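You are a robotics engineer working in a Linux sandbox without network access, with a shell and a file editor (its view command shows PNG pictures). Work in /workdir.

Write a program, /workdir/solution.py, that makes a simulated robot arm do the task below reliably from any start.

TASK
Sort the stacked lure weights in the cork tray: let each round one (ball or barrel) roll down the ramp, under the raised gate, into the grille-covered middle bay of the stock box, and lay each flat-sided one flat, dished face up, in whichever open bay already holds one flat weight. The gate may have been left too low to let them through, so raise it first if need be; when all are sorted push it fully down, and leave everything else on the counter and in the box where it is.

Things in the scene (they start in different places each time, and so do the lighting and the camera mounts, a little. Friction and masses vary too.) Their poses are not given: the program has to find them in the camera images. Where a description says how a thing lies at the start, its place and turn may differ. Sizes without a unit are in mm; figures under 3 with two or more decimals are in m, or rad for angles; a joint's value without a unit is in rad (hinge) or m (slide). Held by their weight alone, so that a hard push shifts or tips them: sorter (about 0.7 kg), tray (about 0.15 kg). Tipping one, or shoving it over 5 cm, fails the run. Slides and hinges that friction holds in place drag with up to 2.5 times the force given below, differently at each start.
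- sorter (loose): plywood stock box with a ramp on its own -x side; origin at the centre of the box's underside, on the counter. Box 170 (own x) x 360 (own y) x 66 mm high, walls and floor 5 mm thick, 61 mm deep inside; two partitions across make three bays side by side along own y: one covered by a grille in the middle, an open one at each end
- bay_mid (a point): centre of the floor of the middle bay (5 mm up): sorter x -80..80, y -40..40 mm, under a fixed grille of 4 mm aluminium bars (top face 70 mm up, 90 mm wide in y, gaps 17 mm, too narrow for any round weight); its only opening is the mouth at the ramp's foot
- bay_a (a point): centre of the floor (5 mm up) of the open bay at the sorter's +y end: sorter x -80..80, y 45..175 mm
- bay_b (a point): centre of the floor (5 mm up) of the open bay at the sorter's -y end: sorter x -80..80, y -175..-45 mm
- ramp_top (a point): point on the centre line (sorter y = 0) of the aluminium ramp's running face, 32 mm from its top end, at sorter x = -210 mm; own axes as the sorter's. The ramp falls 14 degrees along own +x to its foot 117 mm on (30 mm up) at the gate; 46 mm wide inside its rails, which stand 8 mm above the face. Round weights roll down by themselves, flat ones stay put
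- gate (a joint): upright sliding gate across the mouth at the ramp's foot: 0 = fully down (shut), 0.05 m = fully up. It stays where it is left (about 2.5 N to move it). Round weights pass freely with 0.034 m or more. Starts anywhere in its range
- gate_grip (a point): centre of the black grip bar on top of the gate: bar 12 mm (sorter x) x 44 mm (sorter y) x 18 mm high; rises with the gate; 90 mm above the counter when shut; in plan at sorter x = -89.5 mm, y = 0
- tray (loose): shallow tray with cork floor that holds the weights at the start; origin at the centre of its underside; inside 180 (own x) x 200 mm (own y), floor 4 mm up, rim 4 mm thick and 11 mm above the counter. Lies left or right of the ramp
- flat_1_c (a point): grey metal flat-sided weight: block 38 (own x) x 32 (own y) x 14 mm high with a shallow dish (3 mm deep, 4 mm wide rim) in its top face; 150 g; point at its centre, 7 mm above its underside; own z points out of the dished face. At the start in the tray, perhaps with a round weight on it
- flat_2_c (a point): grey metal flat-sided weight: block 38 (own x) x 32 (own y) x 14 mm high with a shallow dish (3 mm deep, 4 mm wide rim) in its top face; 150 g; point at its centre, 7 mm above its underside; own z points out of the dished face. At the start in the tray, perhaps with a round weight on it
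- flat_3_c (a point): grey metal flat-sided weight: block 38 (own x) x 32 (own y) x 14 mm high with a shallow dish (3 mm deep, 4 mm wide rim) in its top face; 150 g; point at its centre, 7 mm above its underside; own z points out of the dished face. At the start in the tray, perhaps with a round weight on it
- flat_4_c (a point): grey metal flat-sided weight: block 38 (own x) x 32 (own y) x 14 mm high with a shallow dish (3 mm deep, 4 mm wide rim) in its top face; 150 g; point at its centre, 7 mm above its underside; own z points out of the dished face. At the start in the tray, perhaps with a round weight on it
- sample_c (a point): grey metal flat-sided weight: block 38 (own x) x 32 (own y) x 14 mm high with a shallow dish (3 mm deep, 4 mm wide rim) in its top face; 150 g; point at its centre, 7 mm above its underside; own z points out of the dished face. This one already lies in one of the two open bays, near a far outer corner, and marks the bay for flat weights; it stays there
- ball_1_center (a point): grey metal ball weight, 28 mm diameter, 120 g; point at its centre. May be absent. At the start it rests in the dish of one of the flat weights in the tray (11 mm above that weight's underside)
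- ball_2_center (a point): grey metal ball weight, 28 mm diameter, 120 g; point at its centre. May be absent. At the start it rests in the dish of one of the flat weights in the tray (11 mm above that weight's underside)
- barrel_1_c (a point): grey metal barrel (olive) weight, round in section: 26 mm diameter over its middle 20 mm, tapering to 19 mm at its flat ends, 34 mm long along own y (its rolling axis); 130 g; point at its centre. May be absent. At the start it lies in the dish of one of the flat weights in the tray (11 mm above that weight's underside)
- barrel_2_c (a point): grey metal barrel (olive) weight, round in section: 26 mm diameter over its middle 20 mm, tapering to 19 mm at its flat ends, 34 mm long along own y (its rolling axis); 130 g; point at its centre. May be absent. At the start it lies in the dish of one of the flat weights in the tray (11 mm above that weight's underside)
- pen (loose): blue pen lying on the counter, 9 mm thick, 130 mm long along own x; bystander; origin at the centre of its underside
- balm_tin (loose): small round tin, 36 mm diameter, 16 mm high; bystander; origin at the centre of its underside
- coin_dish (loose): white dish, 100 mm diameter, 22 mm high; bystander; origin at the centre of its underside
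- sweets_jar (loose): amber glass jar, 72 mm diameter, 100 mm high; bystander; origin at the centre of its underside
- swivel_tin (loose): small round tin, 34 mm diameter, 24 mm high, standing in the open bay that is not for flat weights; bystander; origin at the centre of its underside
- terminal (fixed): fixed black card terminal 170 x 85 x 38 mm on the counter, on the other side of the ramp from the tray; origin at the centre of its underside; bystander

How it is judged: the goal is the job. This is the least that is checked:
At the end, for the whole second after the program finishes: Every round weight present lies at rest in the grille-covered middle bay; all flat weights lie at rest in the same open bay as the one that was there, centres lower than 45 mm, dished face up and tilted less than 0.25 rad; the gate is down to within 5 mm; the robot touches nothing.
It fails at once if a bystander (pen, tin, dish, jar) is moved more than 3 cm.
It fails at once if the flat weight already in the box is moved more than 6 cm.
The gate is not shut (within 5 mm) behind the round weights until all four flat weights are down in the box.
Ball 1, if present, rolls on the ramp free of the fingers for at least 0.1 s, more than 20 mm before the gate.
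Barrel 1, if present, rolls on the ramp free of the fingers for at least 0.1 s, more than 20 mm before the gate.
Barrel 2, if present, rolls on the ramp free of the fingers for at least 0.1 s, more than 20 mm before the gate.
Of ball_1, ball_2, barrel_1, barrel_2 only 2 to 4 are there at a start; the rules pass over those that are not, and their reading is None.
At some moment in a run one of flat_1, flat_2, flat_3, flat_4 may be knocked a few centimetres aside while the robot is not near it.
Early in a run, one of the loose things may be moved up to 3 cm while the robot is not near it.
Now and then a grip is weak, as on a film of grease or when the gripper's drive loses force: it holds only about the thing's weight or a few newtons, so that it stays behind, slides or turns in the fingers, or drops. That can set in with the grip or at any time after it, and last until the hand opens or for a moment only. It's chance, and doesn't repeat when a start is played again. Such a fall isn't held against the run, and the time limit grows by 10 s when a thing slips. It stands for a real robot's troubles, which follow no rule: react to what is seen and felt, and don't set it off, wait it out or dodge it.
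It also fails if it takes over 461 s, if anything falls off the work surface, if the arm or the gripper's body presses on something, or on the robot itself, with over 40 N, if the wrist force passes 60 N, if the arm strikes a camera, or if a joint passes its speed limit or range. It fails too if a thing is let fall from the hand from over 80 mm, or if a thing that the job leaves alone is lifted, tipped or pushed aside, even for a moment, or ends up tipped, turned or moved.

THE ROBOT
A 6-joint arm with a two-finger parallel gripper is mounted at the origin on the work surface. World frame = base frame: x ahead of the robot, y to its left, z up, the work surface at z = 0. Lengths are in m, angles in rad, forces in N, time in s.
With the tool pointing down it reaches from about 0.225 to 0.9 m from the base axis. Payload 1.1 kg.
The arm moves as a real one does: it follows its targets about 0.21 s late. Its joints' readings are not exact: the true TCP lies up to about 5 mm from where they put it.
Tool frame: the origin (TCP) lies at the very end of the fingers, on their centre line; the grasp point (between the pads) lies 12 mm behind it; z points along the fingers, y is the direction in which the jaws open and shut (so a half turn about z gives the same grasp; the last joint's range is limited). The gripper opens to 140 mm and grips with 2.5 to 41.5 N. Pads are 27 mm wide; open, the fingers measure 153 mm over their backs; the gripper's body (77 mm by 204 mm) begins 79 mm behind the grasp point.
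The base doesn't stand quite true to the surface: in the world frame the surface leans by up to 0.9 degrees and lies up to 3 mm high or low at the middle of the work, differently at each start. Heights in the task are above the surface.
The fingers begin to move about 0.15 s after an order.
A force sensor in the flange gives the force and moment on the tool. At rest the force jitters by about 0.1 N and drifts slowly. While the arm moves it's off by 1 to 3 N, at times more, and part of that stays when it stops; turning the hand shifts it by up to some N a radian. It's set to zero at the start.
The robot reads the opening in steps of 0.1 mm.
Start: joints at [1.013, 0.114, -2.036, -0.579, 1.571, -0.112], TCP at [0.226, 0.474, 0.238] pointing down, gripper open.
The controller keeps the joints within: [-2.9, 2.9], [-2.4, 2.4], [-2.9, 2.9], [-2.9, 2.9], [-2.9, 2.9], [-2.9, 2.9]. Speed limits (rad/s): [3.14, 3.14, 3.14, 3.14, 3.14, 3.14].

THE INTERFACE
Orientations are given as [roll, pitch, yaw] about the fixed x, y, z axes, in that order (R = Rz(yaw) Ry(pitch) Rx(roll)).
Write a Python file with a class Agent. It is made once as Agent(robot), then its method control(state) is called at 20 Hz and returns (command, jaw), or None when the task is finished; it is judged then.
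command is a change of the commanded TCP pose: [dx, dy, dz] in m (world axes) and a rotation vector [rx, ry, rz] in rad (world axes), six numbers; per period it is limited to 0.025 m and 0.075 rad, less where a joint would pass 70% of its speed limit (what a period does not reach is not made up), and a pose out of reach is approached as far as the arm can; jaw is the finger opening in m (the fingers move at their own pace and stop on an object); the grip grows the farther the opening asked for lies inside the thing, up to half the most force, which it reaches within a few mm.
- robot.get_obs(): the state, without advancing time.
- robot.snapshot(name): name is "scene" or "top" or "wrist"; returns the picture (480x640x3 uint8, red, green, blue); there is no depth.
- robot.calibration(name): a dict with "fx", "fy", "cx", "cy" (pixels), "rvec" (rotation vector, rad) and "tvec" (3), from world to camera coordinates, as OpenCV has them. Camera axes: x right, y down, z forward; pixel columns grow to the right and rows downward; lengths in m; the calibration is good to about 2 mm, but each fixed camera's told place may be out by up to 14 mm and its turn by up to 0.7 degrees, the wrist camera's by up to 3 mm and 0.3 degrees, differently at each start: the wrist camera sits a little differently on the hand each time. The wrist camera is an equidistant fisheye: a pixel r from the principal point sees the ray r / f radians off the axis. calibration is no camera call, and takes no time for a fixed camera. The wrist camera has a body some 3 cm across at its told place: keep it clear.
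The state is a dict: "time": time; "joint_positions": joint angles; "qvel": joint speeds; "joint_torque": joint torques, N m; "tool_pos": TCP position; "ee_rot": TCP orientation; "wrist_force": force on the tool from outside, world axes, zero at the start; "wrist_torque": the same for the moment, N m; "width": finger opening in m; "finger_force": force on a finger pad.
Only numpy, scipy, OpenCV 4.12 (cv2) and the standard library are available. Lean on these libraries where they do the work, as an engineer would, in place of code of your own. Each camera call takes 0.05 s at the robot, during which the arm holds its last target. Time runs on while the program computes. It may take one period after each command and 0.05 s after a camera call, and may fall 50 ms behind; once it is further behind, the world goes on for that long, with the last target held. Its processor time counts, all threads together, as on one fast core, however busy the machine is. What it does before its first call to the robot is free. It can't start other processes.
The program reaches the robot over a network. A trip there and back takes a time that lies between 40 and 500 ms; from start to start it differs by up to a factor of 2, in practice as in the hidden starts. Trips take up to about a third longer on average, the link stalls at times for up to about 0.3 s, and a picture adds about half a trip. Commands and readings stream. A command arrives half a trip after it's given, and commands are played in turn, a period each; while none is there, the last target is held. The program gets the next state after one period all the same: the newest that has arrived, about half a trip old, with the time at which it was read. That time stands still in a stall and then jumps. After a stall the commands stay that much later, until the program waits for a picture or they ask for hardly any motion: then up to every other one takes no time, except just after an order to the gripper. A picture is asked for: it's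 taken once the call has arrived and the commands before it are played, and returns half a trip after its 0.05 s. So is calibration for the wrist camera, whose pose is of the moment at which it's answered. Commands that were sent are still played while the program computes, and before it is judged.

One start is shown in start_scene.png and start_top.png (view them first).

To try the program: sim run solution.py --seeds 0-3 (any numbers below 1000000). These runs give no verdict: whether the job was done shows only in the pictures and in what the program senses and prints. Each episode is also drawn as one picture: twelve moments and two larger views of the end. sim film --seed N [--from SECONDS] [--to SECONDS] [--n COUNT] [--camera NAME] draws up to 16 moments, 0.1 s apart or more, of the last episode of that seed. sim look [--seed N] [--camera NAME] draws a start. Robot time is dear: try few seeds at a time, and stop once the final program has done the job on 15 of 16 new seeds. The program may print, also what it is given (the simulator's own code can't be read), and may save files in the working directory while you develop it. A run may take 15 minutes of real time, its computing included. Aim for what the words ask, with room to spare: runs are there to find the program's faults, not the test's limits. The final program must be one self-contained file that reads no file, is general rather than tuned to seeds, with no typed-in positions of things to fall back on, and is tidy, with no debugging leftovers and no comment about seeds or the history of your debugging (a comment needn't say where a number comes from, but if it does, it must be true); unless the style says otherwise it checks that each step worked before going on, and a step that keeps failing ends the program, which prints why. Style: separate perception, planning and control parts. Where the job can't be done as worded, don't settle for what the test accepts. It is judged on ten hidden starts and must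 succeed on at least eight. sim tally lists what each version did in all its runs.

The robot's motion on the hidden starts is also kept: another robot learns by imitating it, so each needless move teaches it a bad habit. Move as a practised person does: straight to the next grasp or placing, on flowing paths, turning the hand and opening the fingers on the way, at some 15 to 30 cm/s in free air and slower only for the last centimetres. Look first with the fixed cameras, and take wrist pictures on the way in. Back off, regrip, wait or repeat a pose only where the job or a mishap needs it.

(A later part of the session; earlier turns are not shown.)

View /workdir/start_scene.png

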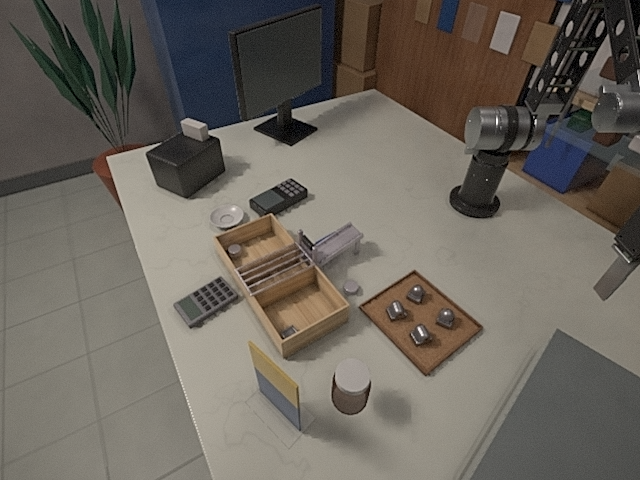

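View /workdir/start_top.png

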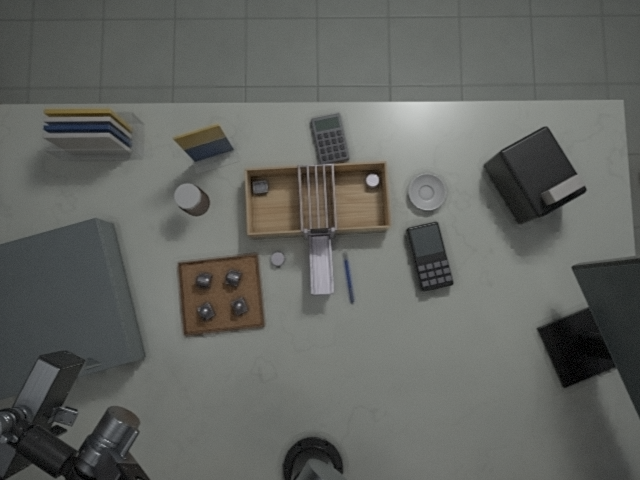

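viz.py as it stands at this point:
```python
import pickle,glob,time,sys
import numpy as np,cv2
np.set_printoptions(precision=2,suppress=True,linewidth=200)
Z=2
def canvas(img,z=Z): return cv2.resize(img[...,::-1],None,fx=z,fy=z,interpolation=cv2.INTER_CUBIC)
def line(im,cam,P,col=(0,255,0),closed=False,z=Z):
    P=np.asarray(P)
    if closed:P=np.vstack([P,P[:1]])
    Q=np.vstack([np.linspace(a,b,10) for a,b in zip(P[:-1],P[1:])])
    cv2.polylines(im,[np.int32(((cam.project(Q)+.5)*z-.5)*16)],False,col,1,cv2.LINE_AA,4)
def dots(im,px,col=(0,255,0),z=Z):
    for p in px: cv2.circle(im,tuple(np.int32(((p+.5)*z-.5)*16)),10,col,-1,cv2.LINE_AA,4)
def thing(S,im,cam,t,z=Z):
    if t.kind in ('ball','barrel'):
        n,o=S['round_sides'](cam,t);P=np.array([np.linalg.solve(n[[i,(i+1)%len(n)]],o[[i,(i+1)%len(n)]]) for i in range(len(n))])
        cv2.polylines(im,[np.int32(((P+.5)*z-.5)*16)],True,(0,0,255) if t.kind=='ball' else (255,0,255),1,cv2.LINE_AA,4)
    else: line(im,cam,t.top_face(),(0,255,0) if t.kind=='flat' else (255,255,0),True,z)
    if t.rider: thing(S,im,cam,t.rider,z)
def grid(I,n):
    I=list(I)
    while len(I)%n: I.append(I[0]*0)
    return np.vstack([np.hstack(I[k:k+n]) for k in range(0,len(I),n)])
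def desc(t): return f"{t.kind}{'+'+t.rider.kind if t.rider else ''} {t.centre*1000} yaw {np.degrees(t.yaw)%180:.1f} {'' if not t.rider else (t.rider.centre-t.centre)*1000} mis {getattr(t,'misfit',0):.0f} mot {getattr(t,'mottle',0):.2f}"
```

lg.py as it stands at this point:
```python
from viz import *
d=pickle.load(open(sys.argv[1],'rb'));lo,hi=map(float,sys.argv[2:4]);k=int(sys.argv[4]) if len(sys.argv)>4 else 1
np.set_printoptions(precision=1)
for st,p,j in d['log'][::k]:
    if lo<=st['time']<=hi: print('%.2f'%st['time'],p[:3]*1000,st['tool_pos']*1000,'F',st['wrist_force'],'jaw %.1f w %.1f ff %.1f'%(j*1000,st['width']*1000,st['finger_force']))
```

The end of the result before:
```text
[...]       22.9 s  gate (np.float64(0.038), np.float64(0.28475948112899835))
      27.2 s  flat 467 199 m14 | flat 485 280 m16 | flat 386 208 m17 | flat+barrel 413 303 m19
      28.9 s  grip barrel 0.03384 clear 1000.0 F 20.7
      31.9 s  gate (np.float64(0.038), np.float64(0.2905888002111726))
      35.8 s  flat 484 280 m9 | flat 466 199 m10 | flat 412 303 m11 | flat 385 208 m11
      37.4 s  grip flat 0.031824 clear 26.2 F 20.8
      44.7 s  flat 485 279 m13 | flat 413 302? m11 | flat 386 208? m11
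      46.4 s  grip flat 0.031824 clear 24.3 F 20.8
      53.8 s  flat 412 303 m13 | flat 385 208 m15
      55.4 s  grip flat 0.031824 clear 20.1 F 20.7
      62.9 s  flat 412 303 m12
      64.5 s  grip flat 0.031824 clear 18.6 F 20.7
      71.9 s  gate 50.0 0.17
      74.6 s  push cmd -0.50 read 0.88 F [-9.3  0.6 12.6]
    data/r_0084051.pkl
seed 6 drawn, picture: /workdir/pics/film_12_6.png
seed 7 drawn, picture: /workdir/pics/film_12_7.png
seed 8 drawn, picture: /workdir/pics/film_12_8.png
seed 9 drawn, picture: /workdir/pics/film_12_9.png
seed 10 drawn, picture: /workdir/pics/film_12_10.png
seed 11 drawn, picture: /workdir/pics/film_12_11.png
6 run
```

```bash
cd /workdir; cat > pick.py <<'E'
from viz import *
I=[]
for a in sys.argv[1:]:
    f,ts=a.split(':');d=pickle.load(open(f'data/r_{f}.pkl','rb'))
    for t in ts.split(','):
        cam={'t':'top','s':'scene'}.get(t[0],'wrist');t=float(t.lstrip('ts'))
        s=min((x for x in d['shots'] if x['cam']==cam),key=lambda x:abs(x['st']['time']-t))
        im=s['img'][...,::-1].copy();cv2.putText(im,f+' %.1f'%s['st']['time'],(5,470),0,.8,(0,255,255),2);I.append(im)
cv2.imwrite('m.png',grid(I,3))
E
python3 pick.py 0478325:21.8 0287147:17.6,46.9 0053555:21.3,48.3,80.3,86 0479422:19.3,31.9,62.4,66.6 0084051:18.7
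```

View /workdir/m.png

```bash
cd /workdir; python3 lg.py data/r_0598287.pkl 32.7 35 1; echo;python3 lg.py data/r_0598287.pkl 51 52.8 2; echo;  python3 lg.py data/r_0084051.pkl 13.2 15 2
```

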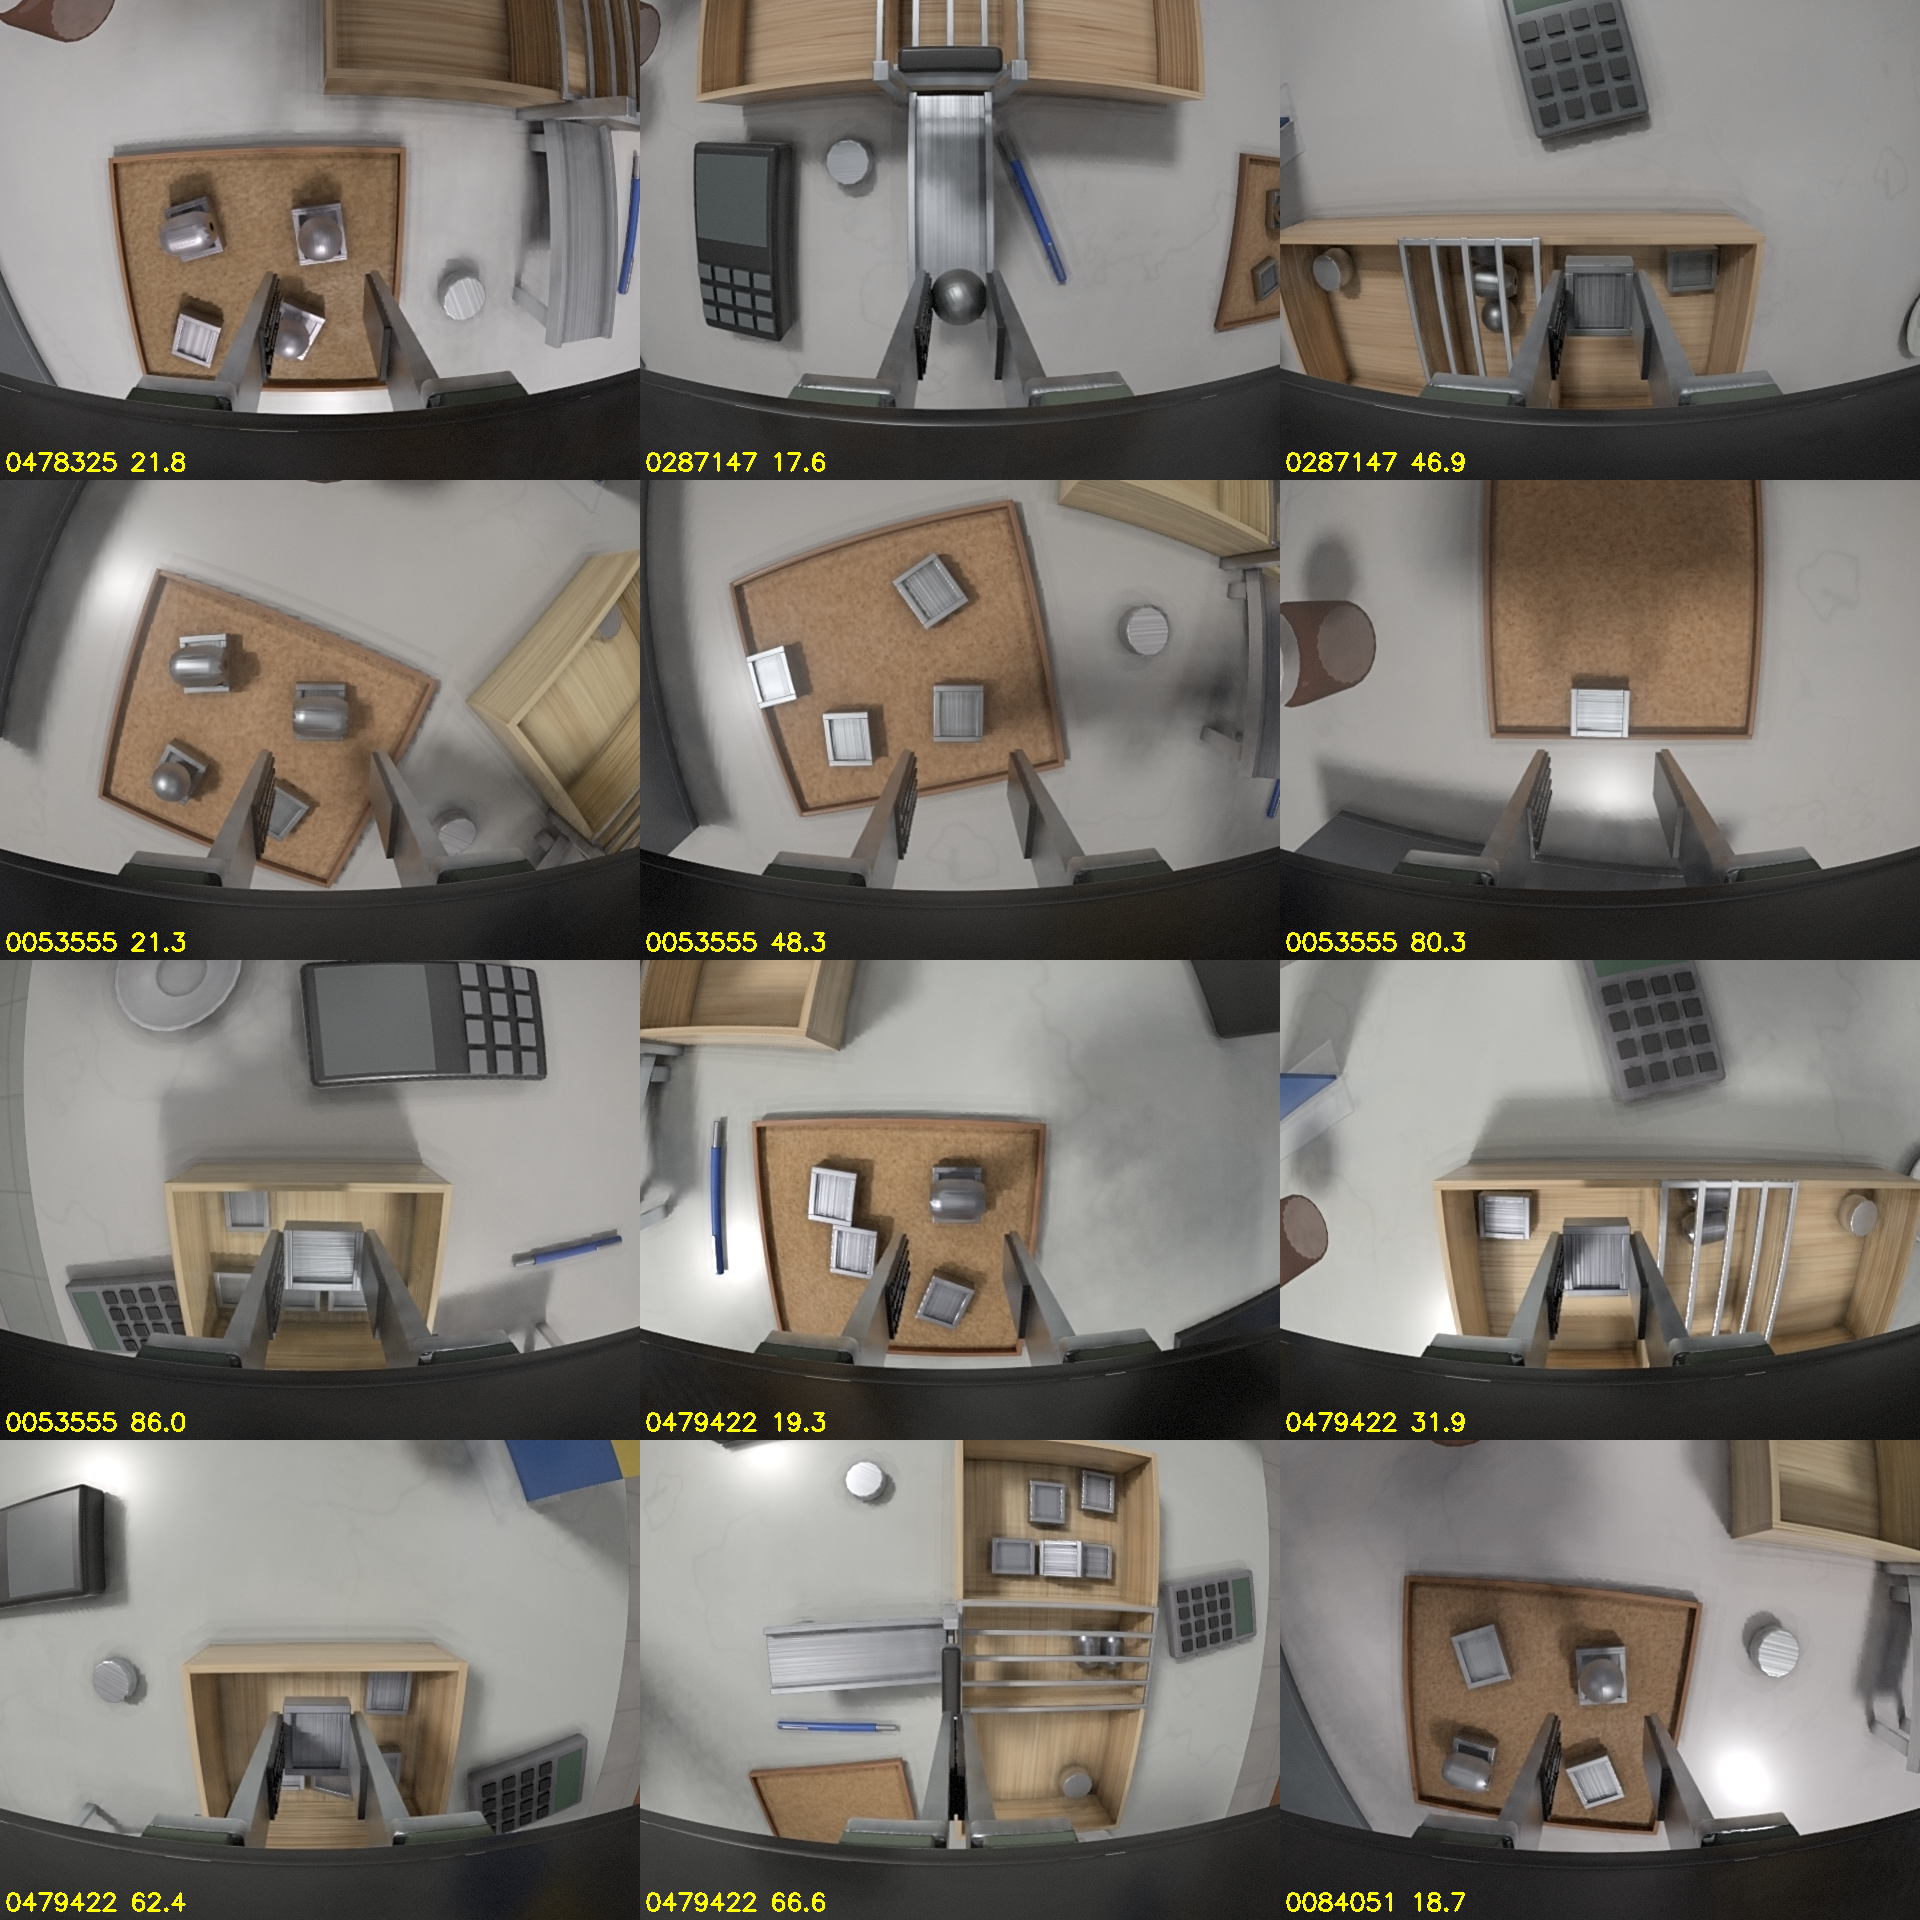

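```text
32.71 [451.  354.7  19.9] [451.2 354.9  22.3] F [-2.8  5.7  0.8] jaw 24.0 w 48.0 ff 0.0
32.76 [451.  354.7  19.9] [451.3 355.   21.6] F [-2.5  5.3  0.6] jaw 24.0 w 48.0 ff 0.0
32.81 [451.  354.7  19.9] [451.4 355.   21.2] F [-2.7  5.4  0.3] jaw 24.0 w 48.0 ff 0.0
32.87 [451.  354.7  19.9] [451.4 355.   20.9] F [-2.6  5.6  0. ] jaw 24.0 w 47.2 ff 0.0
32.91 [451.  354.7  19.9] [451.5 355.1  20.8] F [-2.9  5.5  0.1] jaw 24.0 w 42.0 ff 0.0
32.96 [451.  354.7  21.5] [451.6 355.   20.7] F [-3.1  4.8  1.5] jaw 24.0 w 33.8 ff 20.6
33.01 [451.  354.7  24.5] [451.6 355.   20.7] F [-3.5  5.4  1.4] jaw 24.0 w 33.8 ff 20.7
33.07 [451.  354.7  29.5] [451.6 355.1  20.7] F [-3.8  5.3  2.2] jaw 24.0 w 33.8 ff 20.7
33.12 [451.  354.7  36.5] [451.6 355.   20.7] F [-3.5  5.4  2.7] jaw 24.0 w 33.8 ff 20.8
33.17 [451.  354.7  45.5] [451.6 355.   20.6] F [-2.5  5.6  1.2] jaw 24.0 w 34.0 ff 9.8
33.22 [451.  354.5  55.5] [451.4 355.   20.4] F [-2.7  5.8  1. ] jaw 24.0 w 34.0 ff 7.9
33.27 [450.9 353.5  65.3] [451.3 355.   20.2] F [-2.8  5.9  0.6] jaw 24.0 w 34.0 ff 7.7
33.32 [450.8 351.1  73.7] [451.2 354.9  20.1] F [-2.8  6.2  0.8] jaw 24.0 w 34.0 ff 7.6
33.37 [450.7 347.1  80.7] [451.2 354.9  20. ] F [-2.8  6.1  0.9] jaw 24.0 w 34.0 ff 7.6
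33.42 [450.5 341.2  86.6] [451.1 354.9  20. ] F [-2.9  6.3  0.9] jaw 24.0 w 34.0 ff 7.6
33.46 [450.1 333.3  91.4] [451.1 354.9  20. ] F [-2.9  6.2  0.8] jaw 24.0 w 34.0 ff 7.6
33.52 [449.7 323.2  95.2] [451.1 354.9  20. ] F [-2.9  6.3  0.8] jaw 24.0 w 34.0 ff 7.6
33.56 [449.3 311.1  97.7] [451.1 354.9  19.9] F [-2.9  6.4  0.7] jaw 24.0 w 34.0 ff 7.6
33.61 [448.8 298.   99.2] [450.8 354.7  20. ] F [-2.7  6.1 -0.5] jaw 24.0 w 34.0 ff 7.6
33.67 [448.2 284.6 100.3] [450.1 354.2  21. ] F [-2.8  6.2 -1.7] jaw 24.0 w 34.0 ff 7.6
33.71 [447.7 271.2 101.3] [449.8 354.   23.1] F [-2.9  5.8 -1.9] jaw 24.0 w 34.0 ff 7.6
33.77 [447.2 257.7 102.4] [449.5 353.8  28.1] F [-3.   5.6 -1.5] jaw 24.0 w 33.8 ff 7.6
33.81 [446.7 244.3 103.4] [449.3 353.7  33.1] F [-2.7  6.4 -2.2] jaw 24.0 w 33.4 ff 7.5
33.87 [446.3 233.5 104.2] [449.5 353.7  41.9] F [-2.   5.6 -0.5] jaw 24.0 w 27.1 ff 0.0
33.91 [445.9 225.5 104.8] [449.9 353.5  49.1] F [-2.6  6.4 -0.7] jaw 24.0 w 25.2 ff 0.0
33.97 [445.7 220.1 105.2] [450.3 352.4  59.2] F [-2.8  6.4  0. ] jaw 24.0 w 24.3 ff 0.0
34.02 [445.6 217.4 105.4] [451.  350.5  67.7] F [-2.7  6.6  0.6] jaw 24.0 w 24.2 ff 0.0
34.06 [445.6 217.4 105.4] [451.4 347.8  74.2] F [-2.9  6.3  0. ] jaw 24.0 w 24.0 ff 0.0
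34.11 [445.6 217.4 105.4] [451.6 343.   80.9] F [-2.2  5.5  0.2] jaw 24.0 w 24.0 ff 0.0
34.16 [445.6 217.4 105.4] [451.4 336.2  86.5] F [-3.2  6.4  0.9] jaw 24.0 w 24.0 ff 0.0
34.21 [445.6 217.4 105.4] [451.1 327.6  91. ] F [-3.1  7.1  0.3] jaw 24.0 w 24.0 ff 0.0
34.26 [445.6 217.4 105.4] [450.8 317.4  94.5] F [-2.5  7.7  0. ] jaw 24.0 w 24.0 ff 0.0
34.32 [445.6 217.4 105.4] [450.2 304.   97.3] F [-2.1  6.8  0.7] jaw 24.0 w 24.0 ff 0.0
34.37 [445.6 217.4 105.4] [449.4 291.6  99. ] F [-3.   6.  -1.2] jaw 24.0 w 24.0 ff 0.0
34.42 [445.6 217.4 105.4] [448.9 278.9 100.6] F [-2.1  6.8  0. ] jaw 24.0 w 24.0 ff 0.0
34.46 [445.6 217.4 105.4] [448.5 268.3 101.7] F [-2.6  5.6  0.5] jaw 24.0 w 24.0 ff 0.0
34.51 [445.6 217.4 105.4] [448.  256.4 102.8] F [-2.5  6.   1.3] jaw 24.0 w 24.0 ff 0.0
34.57 [445.6 217.4 105.4] [447.4 244.2 104. ] F [-2.5  5.8 -0.1] jaw 24.0 w 24.0 ff 0.0
34.61 [445.6 217.4 105.4] [447.  237.  104.6] F [-2.4  5.9 -0.6] jaw 24.0 w 24.0 ff 0.0
34.67 [445.6 217.4 105.4] [446.6 229.5 105.2] F [-2.6  6.1 -0.4] jaw 24.0 w 24.0 ff 0.0
34.71 [445.6 217.4 105.4] [446.4 225.8 105.5] F [-3.2  6.5  0. ] jaw 24.0 w 24.0 ff 0.0
34.77 [445.6 217.4 105.4] [446.2 222.5 105.5] F [-2.8  6.5  0.2] jaw 24.0 w 24.0 ff 0.0
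34.81 [445.6 217.4 105.4] [446.1 221.  105.5] F [-2.9  6.6 -0.1] jaw 24.0 w 24.0 ff 0.0
34.86 [445.6 217.4 105.4] [445.9 219.9 105.4] F [-2.8  6.7 -0. ] jaw 24.0 w 24.0 ff 0.0
34.91 [445.6 217.4 105.4] [445.8 219.2 105.3] F [-2.7  6.2 -0.2] jaw 24.0 w 24.0 ff 0.0
34.96 [445.6 217.4 105.4] [445.7 218.8 105.2] F [-2.3  6.3 -0.2] jaw 24.0 w 24.0 ff 0.0

51.08 [449.3 256.5   5.2] [449.8 256.8   6.2] F [-1.5  9.6 -0.5] jaw 22.0 w 45.2 ff 0.0
51.18 [449.3 256.5   6.9] [449.8 256.8   6. ] F [-1.8  9.6  0.4] jaw 22.0 w 31.8 ff 20.7
51.27 [449.3 256.5  14.9] [449.8 256.8   5.9] F [-2.4  9.5  2.2] jaw 22.0 w 31.8 ff 20.7
51.38 [449.3 256.5  30.9] [449.8 256.8   5.8] F [-1.1 10.   0.6] jaw 22.0 w 32.0 ff 8.2
51.48 [449.5 256.4  53.9] [449.7 256.8   5.6] F [-1.  10.2  0.6] jaw 22.0 w 32.0 ff 7.2
51.58 [452.5 254.8  75.9] [449.7 256.8   5.4] F [-1.1 10.4  0.3] jaw 22.0 w 32.0 ff 7.2
51.68 [460.3 250.4  90.4] [449.6 256.7   5.4] F [-0.9 10.5  0.3] jaw 22.0 w 32.0 ff 7.2
51.77 [473.2 243.2  98.6] [449.5 256.7   5.3] F [-1.  10.3  0.2] jaw 22.0 w 32.0 ff 7.2
51.88 [491.9 232.8 100.9] [448.2 256.1   6.5] F [-1.1 10.5 -1.1] jaw 22.0 w 32.0 ff 7.2
51.98 [513.6 220.7 100.2] [447.9 256.   12.9] F [-1.5 10.3 -2.4] jaw 22.0 w 31.8 ff 7.2
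52.08 [528.8 212.2  99.6] [447.7 255.7  27.9] F [-1.3  9.8 -1. ] jaw 22.0 w 23.5 ff 0.0
52.17 [535.4 208.5  99.3] [448.7 255.6  45.6] F [-1.6 10.5 -0.6] jaw 22.0 w 22.2 ff 0.0
52.27 [535.4 208.5  99.3] [452.4 254.4  65.8] F [-2.  10.1  0.6] jaw 22.0 w 22.0 ff 0.0
52.38 [535.4 208.5  99.3] [459.3 251.   82. ] F [-2.2 10.9  0.5] jaw 22.0 w 22.0 ff 0.0
52.48 [535.4 208.5  99.3] [471.6 244.3  93. ] F [-1.2 11.2  0.6] jaw 22.0 w 22.0 ff 0.0
52.58 [535.4 208.5  99.3] [488.  235.3  98.3] F [-1.9 10.4  0.1] jaw 22.0 w 22.0 ff 0.0
52.68 [535.4 208.5  99.3] [506.  225.3 100.1] F [-0.9 10.1  0.1] jaw 22.0 w 22.0 ff 0.0
52.78 [535.4 208.5  99.3] [520.4 216.8 100. ] F [-0.9 10.7  0.2] jaw 22.0 w 22.0 ff 0.0

13.29 [403.1 301.2  16.3] [403.3 301.4  15.1] F [-2.9  2.1  2.3] jaw 24.0 w 33.8 ff 20.7
13.40 [403.1 301.2  24.3] [403.3 301.4  15.1] F [-2.9  2.2  2.8] jaw 24.0 w 33.8 ff 20.8
13.49 [403.1 301.2  40.3] [403.3 301.4  15. ] F [-2.1  2.6  1.3] jaw 24.0 w 34.0 ff 7.5
13.59 [403.1 300.3  61.1] [403.2 301.3  14.7] F [-2.5  2.8  1.1] jaw 24.0 w 34.0 ff 5.0
13.69 [403.5 294.7  78. ] [403.2 301.3  14.6] F [-2.4  2.5  0.8] jaw 24.0 w 34.0 ff 5.0
13.79 [404.4 282.4  89.5] [402.6 301.   15.3] F [-2.6  2.9 -0.5] jaw 24.0 w 34.0 ff 5.0
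13.90 [405.9 261.9  96.1] [402.  300.7  21.6] F [-1.3  2.7 -1.4] jaw 24.0 w 34.0 ff 5.0
13.99 [407.5 239.1  99. ] [401.9 300.5  33.1] F [-1.5  2.3 -0. ] jaw 24.0 w 29.1 ff 0.0
14.09 [408.4 226.5 100.6] [402.3 300.5  50.4] F [-2.9  3.5  0.4] jaw 24.0 w 24.6 ff 0.0
14.19 [408.6 223.9 100.9] [403.3 297.1  67.7] F [-2.3  2.4 -0.1] jaw 24.0 w 24.0 ff 0.0
14.29 [408.6 223.9 100.9] [405.1 288.2  82.1] F [-2.6  3.4  0.5] jaw 24.0 w 24.0 ff 0.0
14.40 [408.6 223.9 100.9] [406.6 270.5  92. ] F [-2.1  2.6  1. ] jaw 24.0 w 24.0 ff 0.0
14.49 [408.6 223.9 100.9] [407.6 253.3  96.8] F [-2.2  1.   0.3] jaw 24.0 w 24.0 ff 0.0
14.59 [408.6 223.9 100.9] [408.4 238.7  99.8] F [-1.7  2.2  0.7] jaw 24.0 w 24.0 ff 0.0
14.69 [408.6 223.9 100.9] [408.6 230.6 100.8] F [-2.2  2.4  1.2] jaw 24.0 w 24.0 ff 0.0
14.80 [408.6 223.9 100.9] [408.5 226.8 100.8] F [-2.1  2.6  0.6] jaw 24.0 w 24.0 ff 0.0
14.89 [408.6 223.9 100.9] [408.4 225.5 100.6] F [-2.2  2.8  0.5] jaw 24.0 w 24.0 ff 0.0
14.99 [408.6 223.9 100.9] [408.3 224.8 100.6] F [-2.1  2.5  0.4] jaw 24.0 w 24.0 ff 0.0
```

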